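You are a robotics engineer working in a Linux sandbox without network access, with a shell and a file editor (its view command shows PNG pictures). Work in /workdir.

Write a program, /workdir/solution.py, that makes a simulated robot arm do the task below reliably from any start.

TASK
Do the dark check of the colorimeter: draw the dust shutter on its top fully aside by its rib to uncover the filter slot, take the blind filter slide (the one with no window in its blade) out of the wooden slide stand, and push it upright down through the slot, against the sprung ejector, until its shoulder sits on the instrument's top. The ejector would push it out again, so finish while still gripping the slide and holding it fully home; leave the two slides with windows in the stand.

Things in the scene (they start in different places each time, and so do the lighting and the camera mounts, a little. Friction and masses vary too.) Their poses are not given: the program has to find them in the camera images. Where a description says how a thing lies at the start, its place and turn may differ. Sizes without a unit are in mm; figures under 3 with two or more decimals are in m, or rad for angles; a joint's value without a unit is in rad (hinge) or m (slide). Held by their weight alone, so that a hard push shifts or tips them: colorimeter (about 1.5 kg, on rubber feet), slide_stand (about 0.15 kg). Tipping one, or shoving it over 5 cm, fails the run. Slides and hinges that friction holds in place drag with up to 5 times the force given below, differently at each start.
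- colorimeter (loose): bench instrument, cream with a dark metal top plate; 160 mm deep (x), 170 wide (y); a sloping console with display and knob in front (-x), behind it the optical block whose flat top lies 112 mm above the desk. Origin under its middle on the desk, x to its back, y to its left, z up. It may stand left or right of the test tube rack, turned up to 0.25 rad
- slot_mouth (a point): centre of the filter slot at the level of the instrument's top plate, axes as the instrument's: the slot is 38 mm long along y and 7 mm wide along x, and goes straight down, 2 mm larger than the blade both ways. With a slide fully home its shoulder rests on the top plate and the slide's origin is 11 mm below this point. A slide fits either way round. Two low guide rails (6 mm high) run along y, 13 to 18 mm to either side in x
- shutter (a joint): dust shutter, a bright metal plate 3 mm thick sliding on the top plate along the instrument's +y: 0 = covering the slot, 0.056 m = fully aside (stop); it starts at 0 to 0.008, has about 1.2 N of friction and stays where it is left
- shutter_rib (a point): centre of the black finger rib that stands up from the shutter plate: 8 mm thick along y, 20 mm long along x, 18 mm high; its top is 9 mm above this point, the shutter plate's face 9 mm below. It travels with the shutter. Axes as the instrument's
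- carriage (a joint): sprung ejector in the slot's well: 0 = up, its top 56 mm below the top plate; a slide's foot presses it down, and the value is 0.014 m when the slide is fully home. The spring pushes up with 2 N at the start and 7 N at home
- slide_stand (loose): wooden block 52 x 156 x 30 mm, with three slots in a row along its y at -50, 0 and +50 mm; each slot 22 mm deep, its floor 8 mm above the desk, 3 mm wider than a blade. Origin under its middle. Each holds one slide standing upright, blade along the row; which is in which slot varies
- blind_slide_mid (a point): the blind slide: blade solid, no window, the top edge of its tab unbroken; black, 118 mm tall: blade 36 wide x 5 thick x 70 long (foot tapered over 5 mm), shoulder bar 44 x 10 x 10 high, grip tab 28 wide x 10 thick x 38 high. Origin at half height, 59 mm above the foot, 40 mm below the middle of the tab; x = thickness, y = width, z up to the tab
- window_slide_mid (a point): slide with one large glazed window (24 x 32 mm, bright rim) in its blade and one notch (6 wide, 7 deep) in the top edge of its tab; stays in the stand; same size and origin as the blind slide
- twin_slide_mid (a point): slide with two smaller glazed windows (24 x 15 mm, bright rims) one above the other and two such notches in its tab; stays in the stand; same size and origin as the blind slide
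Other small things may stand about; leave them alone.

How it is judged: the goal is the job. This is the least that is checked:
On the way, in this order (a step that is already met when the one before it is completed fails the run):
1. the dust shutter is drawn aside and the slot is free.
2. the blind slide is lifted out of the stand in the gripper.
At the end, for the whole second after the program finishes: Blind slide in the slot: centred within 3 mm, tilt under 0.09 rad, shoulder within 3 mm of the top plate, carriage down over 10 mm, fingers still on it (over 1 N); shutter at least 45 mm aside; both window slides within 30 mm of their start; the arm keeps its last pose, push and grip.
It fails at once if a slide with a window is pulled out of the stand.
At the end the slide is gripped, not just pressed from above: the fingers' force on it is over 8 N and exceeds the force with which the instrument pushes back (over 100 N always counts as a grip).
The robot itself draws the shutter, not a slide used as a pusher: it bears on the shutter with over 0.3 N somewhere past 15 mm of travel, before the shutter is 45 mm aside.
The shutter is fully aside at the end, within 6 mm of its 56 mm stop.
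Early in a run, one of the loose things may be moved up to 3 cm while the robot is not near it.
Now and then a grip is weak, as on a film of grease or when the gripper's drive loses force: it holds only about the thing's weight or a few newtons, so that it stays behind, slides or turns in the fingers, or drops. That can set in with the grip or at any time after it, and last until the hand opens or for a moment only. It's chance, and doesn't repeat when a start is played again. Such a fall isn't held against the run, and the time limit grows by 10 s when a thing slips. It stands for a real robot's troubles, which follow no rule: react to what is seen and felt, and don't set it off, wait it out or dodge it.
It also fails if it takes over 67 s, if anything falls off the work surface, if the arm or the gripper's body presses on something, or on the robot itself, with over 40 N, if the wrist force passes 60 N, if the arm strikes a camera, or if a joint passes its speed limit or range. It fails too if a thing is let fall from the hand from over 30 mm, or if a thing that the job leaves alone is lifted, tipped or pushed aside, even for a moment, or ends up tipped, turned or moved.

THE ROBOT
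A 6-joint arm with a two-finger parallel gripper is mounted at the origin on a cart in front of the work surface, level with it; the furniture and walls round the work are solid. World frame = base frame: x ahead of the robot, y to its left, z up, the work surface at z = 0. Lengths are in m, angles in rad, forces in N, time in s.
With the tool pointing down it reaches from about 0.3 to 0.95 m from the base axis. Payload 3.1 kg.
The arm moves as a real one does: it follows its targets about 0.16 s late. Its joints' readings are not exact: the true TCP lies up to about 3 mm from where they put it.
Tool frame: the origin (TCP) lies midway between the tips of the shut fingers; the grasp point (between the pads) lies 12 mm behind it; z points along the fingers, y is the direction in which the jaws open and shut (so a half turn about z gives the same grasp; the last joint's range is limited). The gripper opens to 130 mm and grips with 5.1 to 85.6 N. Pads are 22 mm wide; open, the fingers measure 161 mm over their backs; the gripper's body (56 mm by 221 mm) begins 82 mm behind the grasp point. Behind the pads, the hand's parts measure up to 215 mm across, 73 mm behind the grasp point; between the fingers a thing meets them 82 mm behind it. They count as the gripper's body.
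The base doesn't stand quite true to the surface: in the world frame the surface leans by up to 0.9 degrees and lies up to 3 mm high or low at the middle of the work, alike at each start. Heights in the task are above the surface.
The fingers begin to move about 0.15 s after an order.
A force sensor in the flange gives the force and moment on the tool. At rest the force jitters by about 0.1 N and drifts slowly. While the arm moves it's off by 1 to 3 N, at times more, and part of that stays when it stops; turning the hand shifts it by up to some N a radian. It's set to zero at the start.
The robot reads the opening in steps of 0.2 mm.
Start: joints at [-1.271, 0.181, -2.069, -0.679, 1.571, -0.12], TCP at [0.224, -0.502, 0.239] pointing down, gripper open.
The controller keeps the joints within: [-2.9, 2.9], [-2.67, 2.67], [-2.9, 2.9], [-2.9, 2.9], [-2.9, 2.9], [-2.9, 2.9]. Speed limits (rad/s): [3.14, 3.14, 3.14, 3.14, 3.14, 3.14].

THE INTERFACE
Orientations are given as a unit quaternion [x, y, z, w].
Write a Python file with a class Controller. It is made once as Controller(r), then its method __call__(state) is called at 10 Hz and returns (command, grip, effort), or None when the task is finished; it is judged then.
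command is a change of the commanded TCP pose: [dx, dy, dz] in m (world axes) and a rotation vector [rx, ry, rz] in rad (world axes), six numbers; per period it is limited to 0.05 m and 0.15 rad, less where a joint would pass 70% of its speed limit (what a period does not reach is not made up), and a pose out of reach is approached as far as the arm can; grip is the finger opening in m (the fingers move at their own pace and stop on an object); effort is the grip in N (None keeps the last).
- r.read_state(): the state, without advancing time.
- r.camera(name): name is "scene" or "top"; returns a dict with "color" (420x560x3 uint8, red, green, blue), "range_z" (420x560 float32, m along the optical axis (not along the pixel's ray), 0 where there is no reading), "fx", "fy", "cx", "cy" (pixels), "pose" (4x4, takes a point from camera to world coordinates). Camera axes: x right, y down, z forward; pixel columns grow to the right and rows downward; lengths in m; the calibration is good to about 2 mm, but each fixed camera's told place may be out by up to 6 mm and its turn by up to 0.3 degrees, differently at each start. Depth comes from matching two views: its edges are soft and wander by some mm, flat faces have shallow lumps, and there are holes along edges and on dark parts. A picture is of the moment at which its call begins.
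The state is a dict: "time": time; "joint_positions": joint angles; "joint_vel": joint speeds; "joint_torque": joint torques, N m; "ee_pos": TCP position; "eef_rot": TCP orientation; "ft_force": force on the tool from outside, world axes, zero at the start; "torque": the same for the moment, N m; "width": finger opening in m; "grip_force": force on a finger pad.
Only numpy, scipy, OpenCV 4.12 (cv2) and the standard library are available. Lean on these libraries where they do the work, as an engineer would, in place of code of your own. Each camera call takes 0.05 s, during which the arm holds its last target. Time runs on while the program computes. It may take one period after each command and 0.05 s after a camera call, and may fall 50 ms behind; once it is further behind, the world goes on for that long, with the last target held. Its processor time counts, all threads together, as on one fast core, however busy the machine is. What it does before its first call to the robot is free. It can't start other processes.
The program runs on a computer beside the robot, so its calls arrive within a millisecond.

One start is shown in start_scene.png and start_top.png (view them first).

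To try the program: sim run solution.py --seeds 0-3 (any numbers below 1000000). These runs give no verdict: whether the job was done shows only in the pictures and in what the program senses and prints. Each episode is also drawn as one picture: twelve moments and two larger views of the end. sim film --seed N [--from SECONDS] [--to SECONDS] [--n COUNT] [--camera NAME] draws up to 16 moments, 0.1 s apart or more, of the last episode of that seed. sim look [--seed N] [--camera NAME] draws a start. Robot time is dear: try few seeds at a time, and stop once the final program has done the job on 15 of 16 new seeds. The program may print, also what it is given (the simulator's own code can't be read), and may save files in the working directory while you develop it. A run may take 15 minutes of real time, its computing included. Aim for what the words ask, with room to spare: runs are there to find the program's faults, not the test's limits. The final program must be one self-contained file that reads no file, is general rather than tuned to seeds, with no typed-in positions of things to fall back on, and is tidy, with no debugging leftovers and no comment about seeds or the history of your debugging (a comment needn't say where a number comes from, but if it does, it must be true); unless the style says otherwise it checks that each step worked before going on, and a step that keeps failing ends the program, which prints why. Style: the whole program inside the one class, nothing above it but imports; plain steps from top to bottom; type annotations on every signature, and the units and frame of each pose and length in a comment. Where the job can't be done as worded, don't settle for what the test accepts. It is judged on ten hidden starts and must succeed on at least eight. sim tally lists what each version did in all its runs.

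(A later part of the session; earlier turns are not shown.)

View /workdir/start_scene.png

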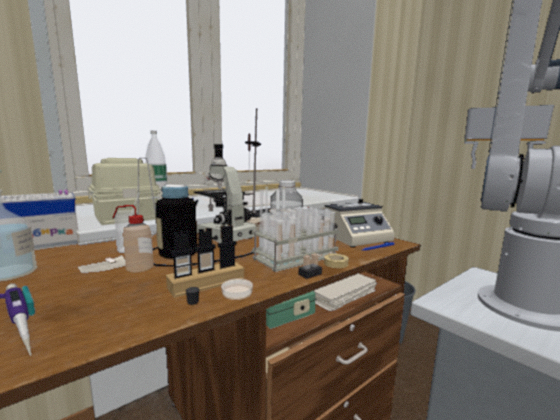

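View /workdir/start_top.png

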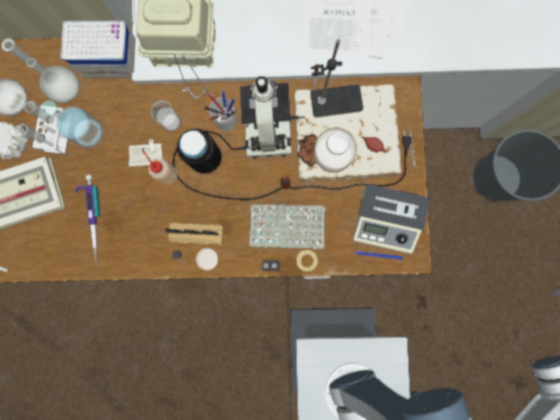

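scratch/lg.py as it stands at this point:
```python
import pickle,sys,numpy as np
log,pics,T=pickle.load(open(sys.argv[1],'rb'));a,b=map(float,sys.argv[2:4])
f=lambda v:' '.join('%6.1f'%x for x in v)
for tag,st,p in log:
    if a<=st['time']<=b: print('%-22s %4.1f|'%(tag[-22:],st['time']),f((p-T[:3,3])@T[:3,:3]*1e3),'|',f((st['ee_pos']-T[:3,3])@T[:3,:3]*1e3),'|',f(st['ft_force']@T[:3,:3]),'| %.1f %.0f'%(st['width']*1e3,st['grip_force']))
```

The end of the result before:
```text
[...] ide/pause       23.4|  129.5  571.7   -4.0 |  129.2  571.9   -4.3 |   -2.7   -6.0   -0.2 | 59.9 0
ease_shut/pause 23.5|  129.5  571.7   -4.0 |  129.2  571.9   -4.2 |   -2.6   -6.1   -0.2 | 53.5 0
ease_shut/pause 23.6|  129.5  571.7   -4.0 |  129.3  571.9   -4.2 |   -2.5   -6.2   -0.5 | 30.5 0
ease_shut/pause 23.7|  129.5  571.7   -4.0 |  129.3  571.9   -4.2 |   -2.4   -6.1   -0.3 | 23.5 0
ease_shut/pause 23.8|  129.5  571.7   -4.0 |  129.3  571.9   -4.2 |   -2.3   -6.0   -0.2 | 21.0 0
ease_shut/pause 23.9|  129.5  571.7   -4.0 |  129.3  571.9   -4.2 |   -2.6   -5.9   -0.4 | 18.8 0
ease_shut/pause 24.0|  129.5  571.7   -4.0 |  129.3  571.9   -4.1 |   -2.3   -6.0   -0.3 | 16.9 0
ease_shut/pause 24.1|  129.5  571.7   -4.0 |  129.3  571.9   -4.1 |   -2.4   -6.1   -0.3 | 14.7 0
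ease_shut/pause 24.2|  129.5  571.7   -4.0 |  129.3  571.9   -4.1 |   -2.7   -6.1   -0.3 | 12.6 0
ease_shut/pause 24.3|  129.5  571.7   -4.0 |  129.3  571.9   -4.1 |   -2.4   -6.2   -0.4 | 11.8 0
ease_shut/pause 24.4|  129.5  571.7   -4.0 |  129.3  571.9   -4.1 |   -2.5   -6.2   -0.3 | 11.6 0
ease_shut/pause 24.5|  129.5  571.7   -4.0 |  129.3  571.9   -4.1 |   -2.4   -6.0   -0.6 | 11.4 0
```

```bash
cd /workdir && cat solution.py && ls && python3 scratch/lg.py d/r_8664136.pkl 44 56
```

```text
import itertools
from collections import deque
from collections.abc import Callable, Generator
from typing import Any

import cv2
import numpy as np
from scipy.optimize import least_squares
from scipy.spatial.transform import Rotation


class Controller:
    """Dark check of the colorimeter: draw the shutter, fetch the blind slide, push it home.

    The cameras place things to about a centimetre; touching the instrument removes that error.
    Lengths are in m, angles in rad, forces in N, unless a comment says mm. A pose is a 4x4
    matrix from a thing's frame to the world frame, unless a comment names another. Frames:
      desk:  z up from the work surface, x and y nearly as the world's
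      slot:  origin at the slot's mouth, axes as the instrument's
      stand: origin under the stand's middle, y along the row of slides
      slide: origin in the middle of the foot, x = thickness, y = width, z up to the tab
      tool:  origin at the TCP, z along the fingers, y the way the jaws move
    """

    Steps = Generator[np.ndarray, None, Any]  # yields one motion command per period
    Box = tuple[float, ...]  # x from, x to, y from, y to, z from, z to; mm in a thing's frame

    PERIOD = 0.1  # s
    TRIES = 4

    PLATE_HEIGHT = 0.112  # m, top plate above the desk
    SHUTTER_STOP = 0.056  # m, along the slot frame's y
    RIB_REACH = 0.0208  # m, TCP to rib centre along x when the fingers' side touches the rib
    RAILS = [(13, 18, -23, 92, 0, 6), (-18, -13, -23, 92, 0, 6)]  # mm, slot frame
    ROW = (-0.05, 0.0, 0.05)  # m, the slides' places along the stand frame's y
    STAND_FLOOR = 0.008  # m, a slide's foot above the desk
    BLADE = (-2.5, 2.5, -18, 18, 0, 70)  # mm, slide frame
    HEAD = [(-5, 5, -22, 22, 70, 80), (-5, 5, -14, 14, 80, 118)]  # mm, slide frame: shoulder, tab
    WINDOW = (-2.5, 2.5, -10, 10, 32, 62)  # mm, slide frame: the part where windows show
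    SLIDE_GRIP = 70.0  # N
    GRIP_HEIGHT = 0.100  # m, TCP above the foot of a held slide
    EJECTOR_DEPTH = 0.056  # m, foot below the top plate when it meets the ejector
    HOME_DEPTH = 0.070  # m, foot below the top plate when the shoulder sits on it
    TRAVEL_HEIGHT = 0.29  # m, TCP above the desk: a held slide clears rack and instrument
    OPEN = 0.06  # m, jaw opening to pass over rib or tab

    def __init__(self, r: Any) -> None:
        self.robot = r
        self.state = r.read_state()
        self.opening = self.OPEN  # m
        self.effort = 40.0  # N
        self.goal = self.tool()  # pose the tool should have
        self.recent = deque([self.goal] * 3, maxlen=3)  # the last goals, oldest first
        self.sent = self.goal  # pose the arm has been told
        self.trim = np.zeros(6)  # m and rad, world axes: added to the goal against the arm's sag
        self.give = np.zeros(3)  # m, world axes: added to the goal to shape contact forces
        self.desk = np.eye(4)  # pose of the desk as the top camera has it
        self.bias = np.zeros(3)  # m, world axes: a place as felt minus the same place as seen
        self.steps = self.job()

    def __call__(self, state: dict) -> tuple[np.ndarray, float, float] | None:
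        self.state = state
        try:
            return next(self.steps), self.opening, self.effort
        except StopIteration:
            return None
        except RuntimeError as why:
            print(f"Giving up at {state['time']:.1f} s: {why}")
            return None

    # ------------------------------------------------------------------ the job

    def job(self) -> Steps:
        """The whole job, from top to bottom."""
        self.find_desk()
        backdrop = self.picture("scene", 1)
        slot = yield from self.open_shutter()

        yield from self.stand_back(self.find_stand())
        stand = self.find_stand()
        place = self.find_blind(stand)
        yield from self.take_slide(stand, place)

        for _ in range(self.TRIES):
            if not self.holding():
                print("The slide has slipped out of the fingers; looking for it in the stand.")
                yield from self.stand_back(stand)
                if not self.stands_at(stand, place):
                    raise RuntimeError("the slide has fallen, and not back into its place in the stand")
                yield from self.take_slide(stand, place)
                continue
            hold = yield from self.measure_hold((stand[:3, 3] + slot[:3, 3]) / 2, backdrop)
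            if hold is None:
                continue
            slot = self.check_slot(slot)
            zero = yield from self.enter_slot(slot, hold)
            if zero is not None:
                yield from self.push_home(slot, hold, zero)
                return
            yield from self.move(self.shift(z=0.08) @ self.goal)
        raise RuntimeError("the slide keeps slipping or missing the slot")

    def open_shutter(self) -> Steps:
        """Draw the shutter to its stop; returns the slot's pose as felt by way of the rib."""
        yield from self.stand_back(self.find_slot()[0])
        slot, shutter = self.find_slot()
        for _ in range(self.TRIES):
            before = slot
            rib = yield from self.feel_rib(self.shift(*self.bias) @ slot @ self.shift(y=shutter))
            if rib is not None:
                rib = yield from self.draw_rib(rib, self.SHUTTER_STOP - shutter)
            yield from self.move(self.shift(z=0.03) @ self.goal)
            yield from self.stand_back(slot)
            slot, shutter = self.find_slot()
            moved = np.linalg.norm(slot[:3, 3] - before[:3, 3])
            if rib is not None and shutter > self.SHUTTER_STOP - 0.003 and moved < 0.01:
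                self.bias = rib[:3, 3] - self.place(slot, [0, self.SHUTTER_STOP, 0])
                return self.shift(*self.bias) @ slot
            print(f"Shutter {shutter * 1000:.0f} mm aside, instrument moved {moved * 1000:.0f} mm, "
                  f"stop {'not felt' if rib is None else 'felt'}; drawing it again.")
        raise RuntimeError("the shutter does not come fully aside")

    def feel_rib(self, rib: np.ndarray) -> Steps:
        """Correct `rib` (pose on the top plate under the rib) in z and x by touch; None if missed."""
        self.opening = 0.006  # m: wide for a sure hit, yet too narrow for the rib to pass
        yield from self.move(rib @ self.grasp(x=-0.041, z=0.035))
        yield from self.move(rib @ self.grasp(x=-0.041, z=0.016))
        plate = yield from self.touch(-rib[:3, 2], 0.030, 0.011, 0.011)
        if plate is None:
            return None
        rib = rib @ self.shift(z=self.local(rib, plate)[2])
        yield from self.move(rib @ self.grasp(x=-0.038, z=0.011))
        face = yield from self.touch(rib[:3, 0], 0.036, 0.010, 0.004)
        if face is None:
            return None
        return rib @ self.shift(x=self.local(rib, face)[0] + self.RIB_REACH)

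    def draw_rib(self, rib: np.ndarray, travel: float) -> Steps:
        """Pinch the rib and draw it about `travel` (m) to the stop.

        The hand bears down meanwhile, or the instrument would slide as easily as the shutter.
        Returns the pose `rib` moved to where the stop was felt, or None if none was.
        """
        lead = min(0.008, travel - 0.010)  # m past the rib: the closing jaws draw it that far
        height, load = 0.010, 14.0  # m above the top plate, N downward
        self.opening = self.OPEN
        yield from self.move(rib @ self.grasp(x=-0.025, z=0.030))
        yield from self.move(rib @ self.grasp(y=lead, z=0.030))
        yield from self.move(rib @ self.grasp(y=lead, z=height))
        zero = yield from self.settle()
        yield from self.close_jaws(40.0)
        along, up = rib[:3, 1], rib[:3, 2]
        drags, stop = [], None
        for period in itertools.count():
            force = self.state["ft_force"] - zero
            self.comply(force - along * (force @ along) - up * load)
            left = travel - self.local(rib, self.state["ee_pos"])[1]
            if left < -0.015 or period > 80 or not 0.006 < self.state["width"] < 0.010:
                break
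            drags.append(-force @ along)
            if period > 10 and drags[-1] > min(np.median(drags[7:]) + 3.0, 9.0):
                stop = self.local(rib, self.state["ee_pos"])
                break
            speed = 0.0 if period < 5 else 0.025 if left > 0.016 else 0.008  # m/s
            yield self.command(self.shift(*along * speed * self.PERIOD) @ self.goal)
        for _ in range(4):
            self.comply(self.state["ft_force"] - zero)
            yield self.command(self.goal)
        yield from self.open_jaws()
        return None if stop is None else rib @ self.shift(*stop[:2])

    def take_slide(self, stand: np.ndarray, place: float) -> Steps:
        """Lift the slide at `place` (m along the stand's y) out of the stand seen at pose `stand`.

        Its neighbours balance on narrow feet and tip if the stand rocks, so the blade must come
        out without rubbing on its slot.
        """
        foot = self.shift(*self.bias) @ stand @ self.shift(y=place, z=self.STAND_FLOOR)
        tab = foot @ self.grasp(z=self.GRIP_HEIGHT, turn=np.pi / 2)
        across = stand[:3, 0]
        self.opening = self.OPEN
        yield from self.move(tab @ self.shift(z=-0.06))
        for attempt in range(self.TRIES):
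            yield from self.arrive_rising(tab)
            self.opening = 0.024
            yield from self.pause(2)
            wall = yield from self.ease_shut(across)
            if abs(wall) > 0.3 and attempt < 2:  # N: the blade is pressed against a wall of its slot
                tab = self.shift(*across * np.sign(wall) * 0.0014) @ tab
                for opening in np.r_[0.0096:0.012:0.0004, 0.012:0.024:0.003]:  # m
                    self.opening = opening
                    yield from self.pause(1)
                continue
            yield from self.close_jaws(self.SLIDE_GRIP)
            yield from self.move(tab @ self.shift(z=-0.016), 0.025)  # the foot is still in its slot
            if self.holding() and self.firm():
                yield from self.move(tab @ self.shift(z=-0.028), 0.04)
                yield from self.move(tab @ self.shift(z=self.GRIP_HEIGHT - self.TRAVEL_HEIGHT), 0.25)
                return
            print("The grip on the slide is not firm; gripping anew.")
            yield from self.open_jaws()
        raise RuntimeError("the fingers get no firm grip on the slide")

    def measure_hold(self, spot: np.ndarray, backdrop: dict) -> Steps:
        """Turn the slide before the scene camera over `spot` (m, world frame).

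        Returns the slide's pose in the tool frame, or None if it is gone or cannot be made out.
        """
        x, y, _ = self.local(self.desk, spot)
        to_camera = backdrop["pose"][:2, 3] - (x, y)
        edge_on = np.arctan2(to_camera[1], to_camera[0])
        # A slight lean makes the slide's edges cross the pixel columns, which sharpens the fit.
        lean = 0.12 * np.array([0, 0, 0, np.cos(edge_on), np.sin(edge_on), 0])
        shots = []
        for turn in edge_on - np.linspace(0, 1.2, 5):
            yield from self.move(self.displace(self.desk @ self.grasp(x, y, self.TRAVEL_HEIGHT, turn), lean))
            yield from self.pause(0 if shots else 3)
            shots.append((self.tool(), self.picture("scene", 1)))
        return self.find_hold(shots, backdrop) if self.holding() else None

    def check_slot(self, slot: np.ndarray) -> np.ndarray:
        """The pose `slot`, or a new one if the instrument is seen to have moved."""
        seen = self.shift(*self.bias) @ self.find_slot()[0]
        return seen if np.linalg.norm(seen[:3, 3] - slot[:3, 3]) > 0.0025 else slot

    def enter_slot(self, slot: np.ndarray, hold: np.ndarray) -> Steps:
        """Bring the slide's foot into the slot's mouth, feeling about for it if need be.

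        `hold` is the slide's pose in the tool frame. Returns the force reading without contact
        (N, world axes), or None if the foot did not go in.
        """
        blocked = 7.0  # N
        unhold = np.linalg.inv(hold)
        yield from self.move(slot @ self.shift(z=0.04) @ unhold)
        for x, y in [(0, 0), (0, 0.003), (0, -0.003), (0.002, 0), (-0.002, 0)]:  # m, slot frame
            above = slot @ self.shift(x, y, 0.011) @ unhold
            yield from self.move(above)
            zero = yield from self.settle()
            push, sideways = yield from self.press(slot, hold, zero, 0.010, 0.012, blocked)
            if push < min(2.0 + 0.5 * sideways, blocked):  # no more than rubbing on the slot's walls
                return zero
            print(f"The slide's foot met {push:.1f} N at the slot's mouth.")
            self.give = np.zeros(3)
            yield from self.move(above)
            if push < blocked:  # it gave way in the fingers, so `hold` is no longer true
                break
        return None

    def push_home(self, slot: np.ndarray, hold: np.ndarray, zero: np.ndarray) -> Steps:
        """Push the slide down onto its shoulder and hold it there, gripping anew if it slips."""
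        seated, load = 11.0, 13.0  # N: well over the ejector's 7 N, well under the grip
        up = slot[:3, 2]
        # Quickly through the free part of the well, then slowly against the ejector.
        yield from self.press(slot, hold, zero, self.EJECTOR_DEPTH - 0.004, 0.035, 4.5)
        for _ in range(self.TRIES):
            push, _ = yield from self.press(slot, hold, zero, self.HOME_DEPTH + 0.006, 0.008, seated)
            if push > seated:
                for _ in range(8):
                    self.comply(self.state["ft_force"] - zero - load * up)
                    yield self.command(self.goal)
                push = (self.state["ft_force"] - zero) @ up
            depth = self.foot_depth(slot, hold)
            if push > seated and abs(depth - self.HOME_DEPTH) < 0.006 and self.holding() and self.firm():
                print(f"The slide is home, {depth * 1000:.1f} mm deep, held down with {push:.1f} N.")
                return
            print(f"Not home ({depth * 1000:.1f} mm deep by the hand, {push:.1f} N); gripping anew.")

            # Let the ejector come up first, or it would shoot the slide out of the open hand.
            self.give = np.zeros(3)
            yield from self.move(self.shift(*up * (self.HOME_DEPTH - self.EJECTOR_DEPTH)) @ self.goal, 0.04)
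            yield from self.pause(2)
            yield from self.open_jaws()
            grasp = self.grasp(z=self.GRIP_HEIGHT, turn=np.pi / 2)
            hold = np.linalg.inv(grasp)
            yield from self.move(slot @ self.shift(z=-self.EJECTOR_DEPTH) @ grasp, 0.08)
            zero = yield from self.settle()
            yield from self.close_jaws(self.SLIDE_GRIP)
            if not self.holding():
                raise RuntimeError("the slide has fallen, and is not standing in the slot")
        raise RuntimeError("the slide does not stay home")

    # ------------------------------------------------------------------ moving and feeling
< truncated lines 283-619 >
...| {"grey": cv2.cvtColor(colour, cv2.COLOR_RGB2GRAY),
                            "light": cv2.pow(colour / 255, 2.2)}

    def search(self, view: dict, channel: int, height: float, layers: list[list[Box]],
               shades: tuple[float, ...], area: Box) -> tuple[float, float, float, float]:
        """Find the plan of `layers`, drawn in `shades`, at `height` (m) above the desk.

        Returns the match and x, y (m) and turn (rad) in the desk frame.
        """
        cell = 0.003  # m
        x, y = np.mgrid[0.3:0.75:cell, -0.4:0.8:cell]  # m, desk frame: within the arm's reach
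        pixels = self.project(view, self.place(self.desk, np.dstack([x, y, np.full_like(x, height)])))
        plan = cv2.remap(np.sqrt(view["light"][..., channel]), pixels.astype(np.float32), None,
                         cv2.INTER_LINEAR)
        tx, ty = np.mgrid[-45:46:3, area[2]:area[3]:3].astype(float)  # mm
        middle = (area[2] + area[3]) / 2  # mm
        ty -= middle
        best = (-1.0, 0.0, 0.0, 0.0)
        for turn in np.arange(-0.42, 0.43, 0.07):
            c, s = np.cos(turn), np.sin(turn)
            px, py = c * tx + s * ty, c * ty - s * tx + middle
            pattern = np.zeros(tx.shape, np.float32)
            for boxes, shade in zip(layers, shades):
                for x0, x1, y0, y1, _, _ in boxes:
                    pattern[(px > x0) & (px < x1) & (py > y0) & (py < y1)] = shade
            fit = cv2.matchTemplate(plan, cv2.GaussianBlur(pattern, (0, 0), 0.8), cv2.TM_CCOEFF_NORMED)
            _, match, _, (j, i) = cv2.minMaxLoc(fit)
            best = max(best, (match, x[i, j] + (s * middle - tx[0, 0]) / 1000,
                              y[i, j] - (c * middle + ty[0, 0]) / 1000, turn))
        return best

    def refine(self, view: dict, model: Callable, guess: np.ndarray,
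               area: Box) -> tuple[np.ndarray, float]:
        """Adjust `guess` (m, m, rad, m) until the drawn `model` looks like the view over `area`.

        Returns the result and the share of the picture's variance that it explains.
        """
        window = u, v, w, h = self.bounds(view, model(guess)[0], area)
        inside = self.render(view, model(guess)[0], [[area]], window)[..., 1] > 0.5
        light = view["light"][v:v + h, u:u + w][inside]

        def misfit(p: np.ndarray) -> np.ndarray:
            cover = self.render(view, *model(p), window)[inside]
            return (cover @ np.linalg.lstsq(cover, light, rcond=1e-3)[0] - light).ravel()

        fit = self.solve(misfit, guess, np.array([0.0005, 0.0005, 0.008, 0.0005])[:len(guess)], 0.05)
        return fit.x, 1 - fit.fun.var() / light.var(axis=0).mean()

    def solve(self, misfit: Callable, guess: np.ndarray, steps: np.ndarray, noise: float) -> Any:
        """Robust least squares on drawn pictures, whose slopes need the coarse `steps`."""

        def slope(p: np.ndarray) -> np.ndarray:
            return np.stack([misfit(p + s) - misfit(p - s) for s in np.diag(steps)], axis=1) / (2 * steps)

        return least_squares(misfit, guess, slope, x_scale=4 * steps, loss="soft_l1",
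                             f_scale=noise, ftol=1e-4, max_nfev=15)

    def render(self, view: dict, pose: np.ndarray, layers: list[list[Box]],
               window: tuple[int, ...]) -> np.ndarray:
        """Draw `layers` of a thing at `pose`, later over earlier, in the pixels of `window`.

        Returns each pixel's share of the background and of each layer, blurred as by the lens.
        """
        u, v, w, h = window
        fine = 6
        labels = np.zeros((h * fine, w * fine), np.uint8)
        for label, boxes in enumerate(layers, 1):
            for box in boxes:
                corners = (self.corners(view, pose, box) - (u, v) + 0.5) * fine - 0.5
                hull = cv2.convexHull((corners * 16).round().astype(np.int32))
                cv2.fillConvexPoly(labels, hull, label, shift=4)
        shares = [cv2.resize((labels == label).astype(np.float32), (w, h), interpolation=cv2.INTER_AREA)
                  for label in range(len(layers) + 1)]
        return np.dstack([cv2.GaussianBlur(share, (0, 0), 0.9) for share in shares])

    def bounds(self, view: dict, pose: np.ndarray, box: Box) -> tuple[int, ...]:
        """The pixel window (left, top, width, height) round `box` of a thing at `pose`."""
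        return cv2.boundingRect(self.corners(view, pose, box).astype(np.float32))

    def corners(self, view: dict, pose: np.ndarray, box: Box) -> np.ndarray:
        """The pixels of the corners of `box` of a thing at `pose`."""
        points = np.array(list(itertools.product(box[:2], box[2:4], box[4:]))) / 1000
        return self.project(view, self.place(pose, points))

    def project(self, view: dict, points: np.ndarray) -> np.ndarray:
        """The pixels of `points` (m, world frame)."""
        seen = self.local(view["pose"], points)
        return seen[..., :2] / seen[..., 2:] * (view["fx"], view["fy"]) + (view["cx"], view["cy"])

    def on_plane(self, view: dict, pose: np.ndarray) -> tuple[np.ndarray, np.ndarray]:
        """Where each pixel's ray meets the plane x = 0 of `pose`: point (m, that frame), range (m)."""
        eye = self.local(pose, view["pose"][:3, 3])
        rays = self.local(pose, self.cloud(view | {"range_z": np.ones_like(view["range_z"])})) - eye
        reach = abs(eye[0]) / np.maximum(-np.sign(eye[0]) * rays[..., 0], 1e-3)
        return eye + rays * reach[..., None], reach

    def cloud(self, view: dict) -> np.ndarray:
        """Each pixel's point (m, world frame)."""
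        z = view["range_z"]
        v, u = np.indices(z.shape)
        seen = np.dstack([(u - view["cx"]) / view["fx"] * z, (v - view["cy"]) / view["fy"] * z, z])
        return self.place(view["pose"], seen)

    # ------------------------------------------------------------------ poses

    def tool(self) -> np.ndarray:
        """The tool's pose by the joint readings."""
        pose = self.shift(*self.state["ee_pos"])
        pose[:3, :3] = Rotation.from_quat(self.state["eef_rot"]).as_matrix()
        return pose

    def grasp(self, x: float = 0, y: float = 0, z: float = 0, turn: float = 0) -> np.ndarray:
        """A tool pose in a thing's frame: TCP at x, y, z (m), pointing down, jaws `turn` (rad) off y."""
        return self.shift(x, y, z, turn) @ np.diag([1, -1, -1, 1])

    @staticmethod
    def shift(x: float = 0, y: float = 0, z: float = 0, turn: float = 0) -> np.ndarray:
        """The pose at x, y, z (m), turned by `turn` (rad) about z."""
        c, s = np.cos(turn), np.sin(turn)
        return np.array([[c, -s, 0, x], [s, c, 0, y], [0, 0, 1, z], [0, 0, 0, 1]])

    @staticmethod
    def change(start: np.ndarray, end: np.ndarray) -> np.ndarray:
        """Shift (m) and rotation vector (rad), world axes, from the pose `start` to `end`."""
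        turn = Rotation.from_matrix(end[:3, :3] @ start[:3, :3].T).as_rotvec()
        return np.r_[end[:3, 3] - start[:3, 3], turn]

    @staticmethod
    def displace(pose: np.ndarray, change: np.ndarray) -> np.ndarray:
        """`pose` after a shift (m) and rotation vector (rad), world axes."""
        result = pose.copy()
        result[:3, :3] = Rotation.from_rotvec(change[3:]).as_matrix() @ pose[:3, :3]
        result[:3, 3] += change[:3]
        return result

    @staticmethod
    def place(pose: np.ndarray, points: np.ndarray | list) -> np.ndarray:
        """`points` (m) from the frame of `pose` to the world frame."""
        return np.asarray(points) @ pose[:3, :3].T + pose[:3, 3]

    @staticmethod
    def local(pose: np.ndarray, points: np.ndarray) -> np.ndarray:
        """`points` (m) from the world frame to the frame of `pose`."""
        return (points - pose[:3, 3]) @ pose[:3, :3]
d
pics
scratch
solution.py
start_scene.png
start_top.png
enter_slot/move        44.1|   -4.4  -41.5  145.0 |  -12.6 -117.4  152.1 |   -3.2   -1.3   -0.2 | 9.5 70
enter_slot/move        44.2|   -2.1  -19.6  142.7 |   -9.9  -85.0  148.7 |   -3.9   -0.5    1.0 | 9.5 70
enter_slot/move        44.3|   -0.6   -5.1  141.1 |   -7.5  -55.5  145.4 |   -4.5   -1.5    1.4 | 9.5 70
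enter_slot/move        44.4|   -0.1    0.1  140.5 |   -5.3  -31.2  142.7 |   -4.4   -0.6   -0.2 | 9.9 7
enter_slot/move        44.5|   -0.1    0.1  136.0 |   -3.1  -13.6  141.1 |   -3.9    0.3    1.2 | 9.5 70
enter_slot/move        44.6|   -0.1    0.1  126.0 |   -1.6   -4.1  140.1 |   -3.5   -1.1    1.3 | 9.5 70
enter_slot/move        44.7|   -0.1    0.1  116.1 |   -0.3   -0.6  137.5 |   -4.1   -2.0    0.1 | 9.5 70
enter_slot/move        44.8|   -0.1    0.1  111.5 |    1.5    0.7  132.2 |   -5.3   -2.1    1.8 | 9.5 70
nter_slot/settle/pause 44.9|   -0.1    0.1  111.5 |    0.7    0.3  121.9 |   -3.9   -1.9    0.4 | 9.5 70
nter_slot/settle/pause 45.0|   -0.1    0.1  111.5 |    0.2    0.1  114.8 |   -4.6   -1.6   -1.4 | 9.5 70
nter_slot/settle/pause 45.1|   -0.1    0.1  111.5 |    0.2    0.1  112.4 |   -4.1   -1.3   -0.3 | 9.5 70
enter_slot/settle      45.2|   -0.1    0.1  111.5 |    0.3    0.2  112.0 |   -3.8   -1.4    0.1 | 9.5 70
enter_slot/settle      45.3|   -0.1    0.1  111.5 |    0.1    0.2  111.8 |   -3.8   -1.2    0.3 | 9.5 70
enter_slot/settle      45.4|   -0.1    0.1  111.5 |   -0.1    0.3  111.5 |   -4.3   -1.0    0.2 | 9.5 70
enter_slot/settle      45.5|   -0.1    0.1  111.5 |   -0.2    0.3  111.4 |   -3.9   -1.3   -0.4 | 9.5 70
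enter_slot/press       45.6|   -0.1    0.1  110.3 |   -0.3    0.3  111.3 |   -4.0   -0.9   -0.2 | 9.5 70
enter_slot/press       45.7|   -0.1    0.1  109.1 |   -0.3    0.3  111.2 |   -3.9   -1.2    0.4 | 9.5 70
enter_slot/press       45.8|   -0.1    0.1  107.9 |   -0.3    0.3  110.5 |   -4.0   -1.4   -0.0 | 9.5 70
enter_slot/press       45.9|   -0.1    0.1  106.7 |   -0.3    0.3  109.4 |   -3.7   -1.2    0.1 | 9.5 70
enter_slot/press       46.0|   -0.1    0.1  105.5 |   -0.2    0.2  108.4 |   -4.2   -1.1    0.5 | 9.5 70
enter_slot/press       46.1|   -0.1    0.1  104.3 |   -0.2    0.2  107.3 |   -3.6   -1.6    0.2 | 9.5 70
enter_slot/press       46.2|   -0.1    0.1  103.1 |   -0.1    0.1  106.1 |   -3.6   -1.3    0.0 | 9.5 70
enter_slot/press       46.3|   -0.1    0.1  101.9 |   -0.1    0.1  105.0 |   -3.9   -0.8    0.1 | 9.5 70
enter_slot/press       46.4|   -0.1    0.1  100.7 |   -0.1    0.2  103.8 |   -4.0   -0.9    0.0 | 9.5 70
enter_slot/press       46.5|   -0.1    0.1   99.5 |   -0.1    0.2  102.6 |   -3.7   -1.2   -0.1 | 9.5 70
enter_slot/press       46.6|   -0.1    0.1   98.3 |    0.0   -0.0  101.4 |   -3.6   -2.1   -0.3 | 9.5 70
enter_slot/press       46.7|   -0.1    0.1   97.1 |    0.0   -0.0  100.1 |   -3.7   -1.7   -0.1 | 9.5 70
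enter_slot/press       46.8|   -0.1    0.1   95.9 |   -0.0   -0.0   98.9 |   -3.2   -1.5    0.1 | 9.5 70
enter_slot/press       46.9|   -0.1    0.1   94.7 |    0.0   -0.1   97.7 |   -3.8   -1.1    0.2 | 9.5 70
enter_slot/press       47.0|   -0.1    0.1   93.5 |    0.1   -0.1   96.5 |   -3.8   -1.4   -0.1 | 9.5 70
enter_slot/press       47.1|   -0.1    0.1   92.3 |    0.1   -0.2   95.3 |   -3.5   -1.8   -0.5 | 9.5 70
enter_slot/press       47.2|   -0.1    0.1   91.1 |    0.2   -0.2   94.1 |   -3.8   -1.5    0.1 | 9.5 70
enter_slot/press       47.3|   -0.1    0.1   89.9 |    0.2   -0.2   92.9 |   -3.9   -1.3    0.5 | 9.5 70
enter_slot/press       47.4|   -0.1    0.1   88.7 |    0.2   -0.2   91.7 |   -3.5   -1.5    0.3 | 9.5 70
enter_slot/press       47.5|   -0.1    0.1   87.5 |    0.2   -0.2   90.5 |   -3.9   -1.2   -0.0 | 9.5 70
push_home/press        47.6|   -0.1    0.1   84.0 |    0.2   -0.2   89.3 |   -4.0   -1.4    0.5 | 9.5 70
push_home/press        47.7|   -0.1    0.1   80.5 |    0.3   -0.2   88.1 |   -3.9   -1.3   -0.1 | 9.5 70
push_home/press        47.8|   -0.1    0.1   77.0 |    0.3   -0.2   85.5 |   -3.7   -1.0    0.7 | 9.5 70
push_home/press        47.9|   -0.1    0.1   73.5 |    0.2   -0.2   82.1 |   -3.7   -1.3    0.1 | 9.5 70
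push_home/press        48.0|   -0.1    0.1   70.0 |    0.2   -0.2   78.7 |   -3.3   -1.3   -0.3 | 9.5 70
push_home/press        48.1|   -0.1    0.1   66.5 |    0.3   -0.3   75.2 |   -3.2   -1.0   -0.1 | 9.5 70
push_home/press        48.2|   -0.1    0.1   63.0 |    0.4   -0.4   71.7 |   -3.7   -1.2   -0.6 | 9.5 70
push_home/press        48.3|   -0.1    0.1   59.5 |    0.4   -0.5   68.2 |   -4.3   -1.2   -0.3 | 9.5 70
push_home/press        48.4|   -0.1    0.1   56.0 |    0.4   -0.5   64.7 |   -3.6   -1.4   -0.1 | 9.5 70
push_home/press        48.5|   -0.1    0.1   52.5 |    0.4   -0.5   61.3 |   -4.1   -1.1   -0.6 | 9.5 70
push_home/press        48.6|   -0.1    0.1   49.0 |    0.4   -0.5   57.8 |   -3.5   -1.3   -0.7 | 9.5 70
push_home/press        48.7|   -0.1    0.1   45.5 |    0.3   -0.4   54.3 |   -3.8   -0.9    0.6 | 9.5 70
push_home/press        48.8|   -0.1    0.1   42.0 |    0.3   -0.3   50.8 |   -4.1   -1.7    0.7 | 9.5 70
push_home/press        48.9|   -0.1    0.1   41.2 |    0.7   -0.1   48.0 |   -4.0   -2.0    3.0 | 9.5 70
push_home/press        49.0|   -0.1    0.1   40.4 |    0.7   -0.1   44.8 |   -4.2   -1.7    3.7 | 9.5 70
push_home/press        49.1|   -0.1    0.1   39.6 |    0.7   -0.1   42.9 |   -3.8   -1.6    4.3 | 9.5 70
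push_home/press        49.2|   -0.1    0.1   38.8 |    0.7   -0.1   41.8 |   -3.8   -1.8    5.1 | 9.5 70
push_home/press        49.3|   -0.1    0.1   38.0 |    0.7   -0.1   40.8 |   -3.3   -1.9    5.4 | 9.5 70
push_home/press        49.4|   -0.1    0.1   37.2 |    0.6   -0.1   39.9 |   -3.8   -1.6    5.4 | 9.5 70
push_home/press        49.5|   -0.1    0.1   36.4 |    0.7   -0.1   39.2 |   -3.4   -1.7    5.8 | 9.5 70
push_home/press        49.6|   -0.1    0.1   35.6 |    0.7   -0.1   38.4 |   -4.2   -1.8    6.5 | 9.5 70
push_home/press        49.7|   -0.1    0.1   34.8 |    0.8   -0.1   37.7 |   -4.0   -1.8    6.6 | 9.5 70
push_home/press        49.8|   -0.1    0.1   34.0 |    0.8   -0.1   37.0 |   -4.2   -1.9    7.1 | 9.5 70
push_home/press        49.9|   -0.1    0.1   33.2 |    1.1   -0.0   36.7 |   -5.0   -3.0   10.3 | 9.5 70
push_home              50.0|   -0.1    0.1   33.2 |    1.5   -0.0   36.6 |   -7.4   -3.8   14.0 | 9.5 70
push_home              50.1|   -0.1    0.1   33.2 |    1.6    0.0   36.6 |   -9.3   -5.7   17.2 | 9.5 70
push_home              50.2|   -0.1    0.1   33.2 |    1.6    0.0   36.6 |   -9.5   -5.8   18.3 | 9.5 70
push_home              50.3|   -0.1    0.1   33.2 |    1.6    0.0   36.5 |   -9.3   -5.5   19.2 | 9.5 70
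push_home              50.4|   -0.1    0.1   33.2 |    1.6    0.0   36.5 |   -9.4   -5.7   20.0 | 9.5 70
push_home              50.5|   -0.1    0.1   33.2 |    1.6   -0.0   36.5 |   -9.3   -5.4   20.9 | 9.5 70
push_home              50.6|   -0.1    0.1   33.2 |    1.6   -0.0   36.5 |   -9.1   -5.5   21.0 | 9.5 70
push_home              50.7|   -0.1    0.1   33.2 |    1.6   -0.0   36.5 |   -8.9   -5.5   21.1 | 9.5 70
                       50.8|   -0.1    0.1   33.2 |    1.6   -0.0   36.5 |   -8.9   -5.4   21.1 | 9.5 70
```

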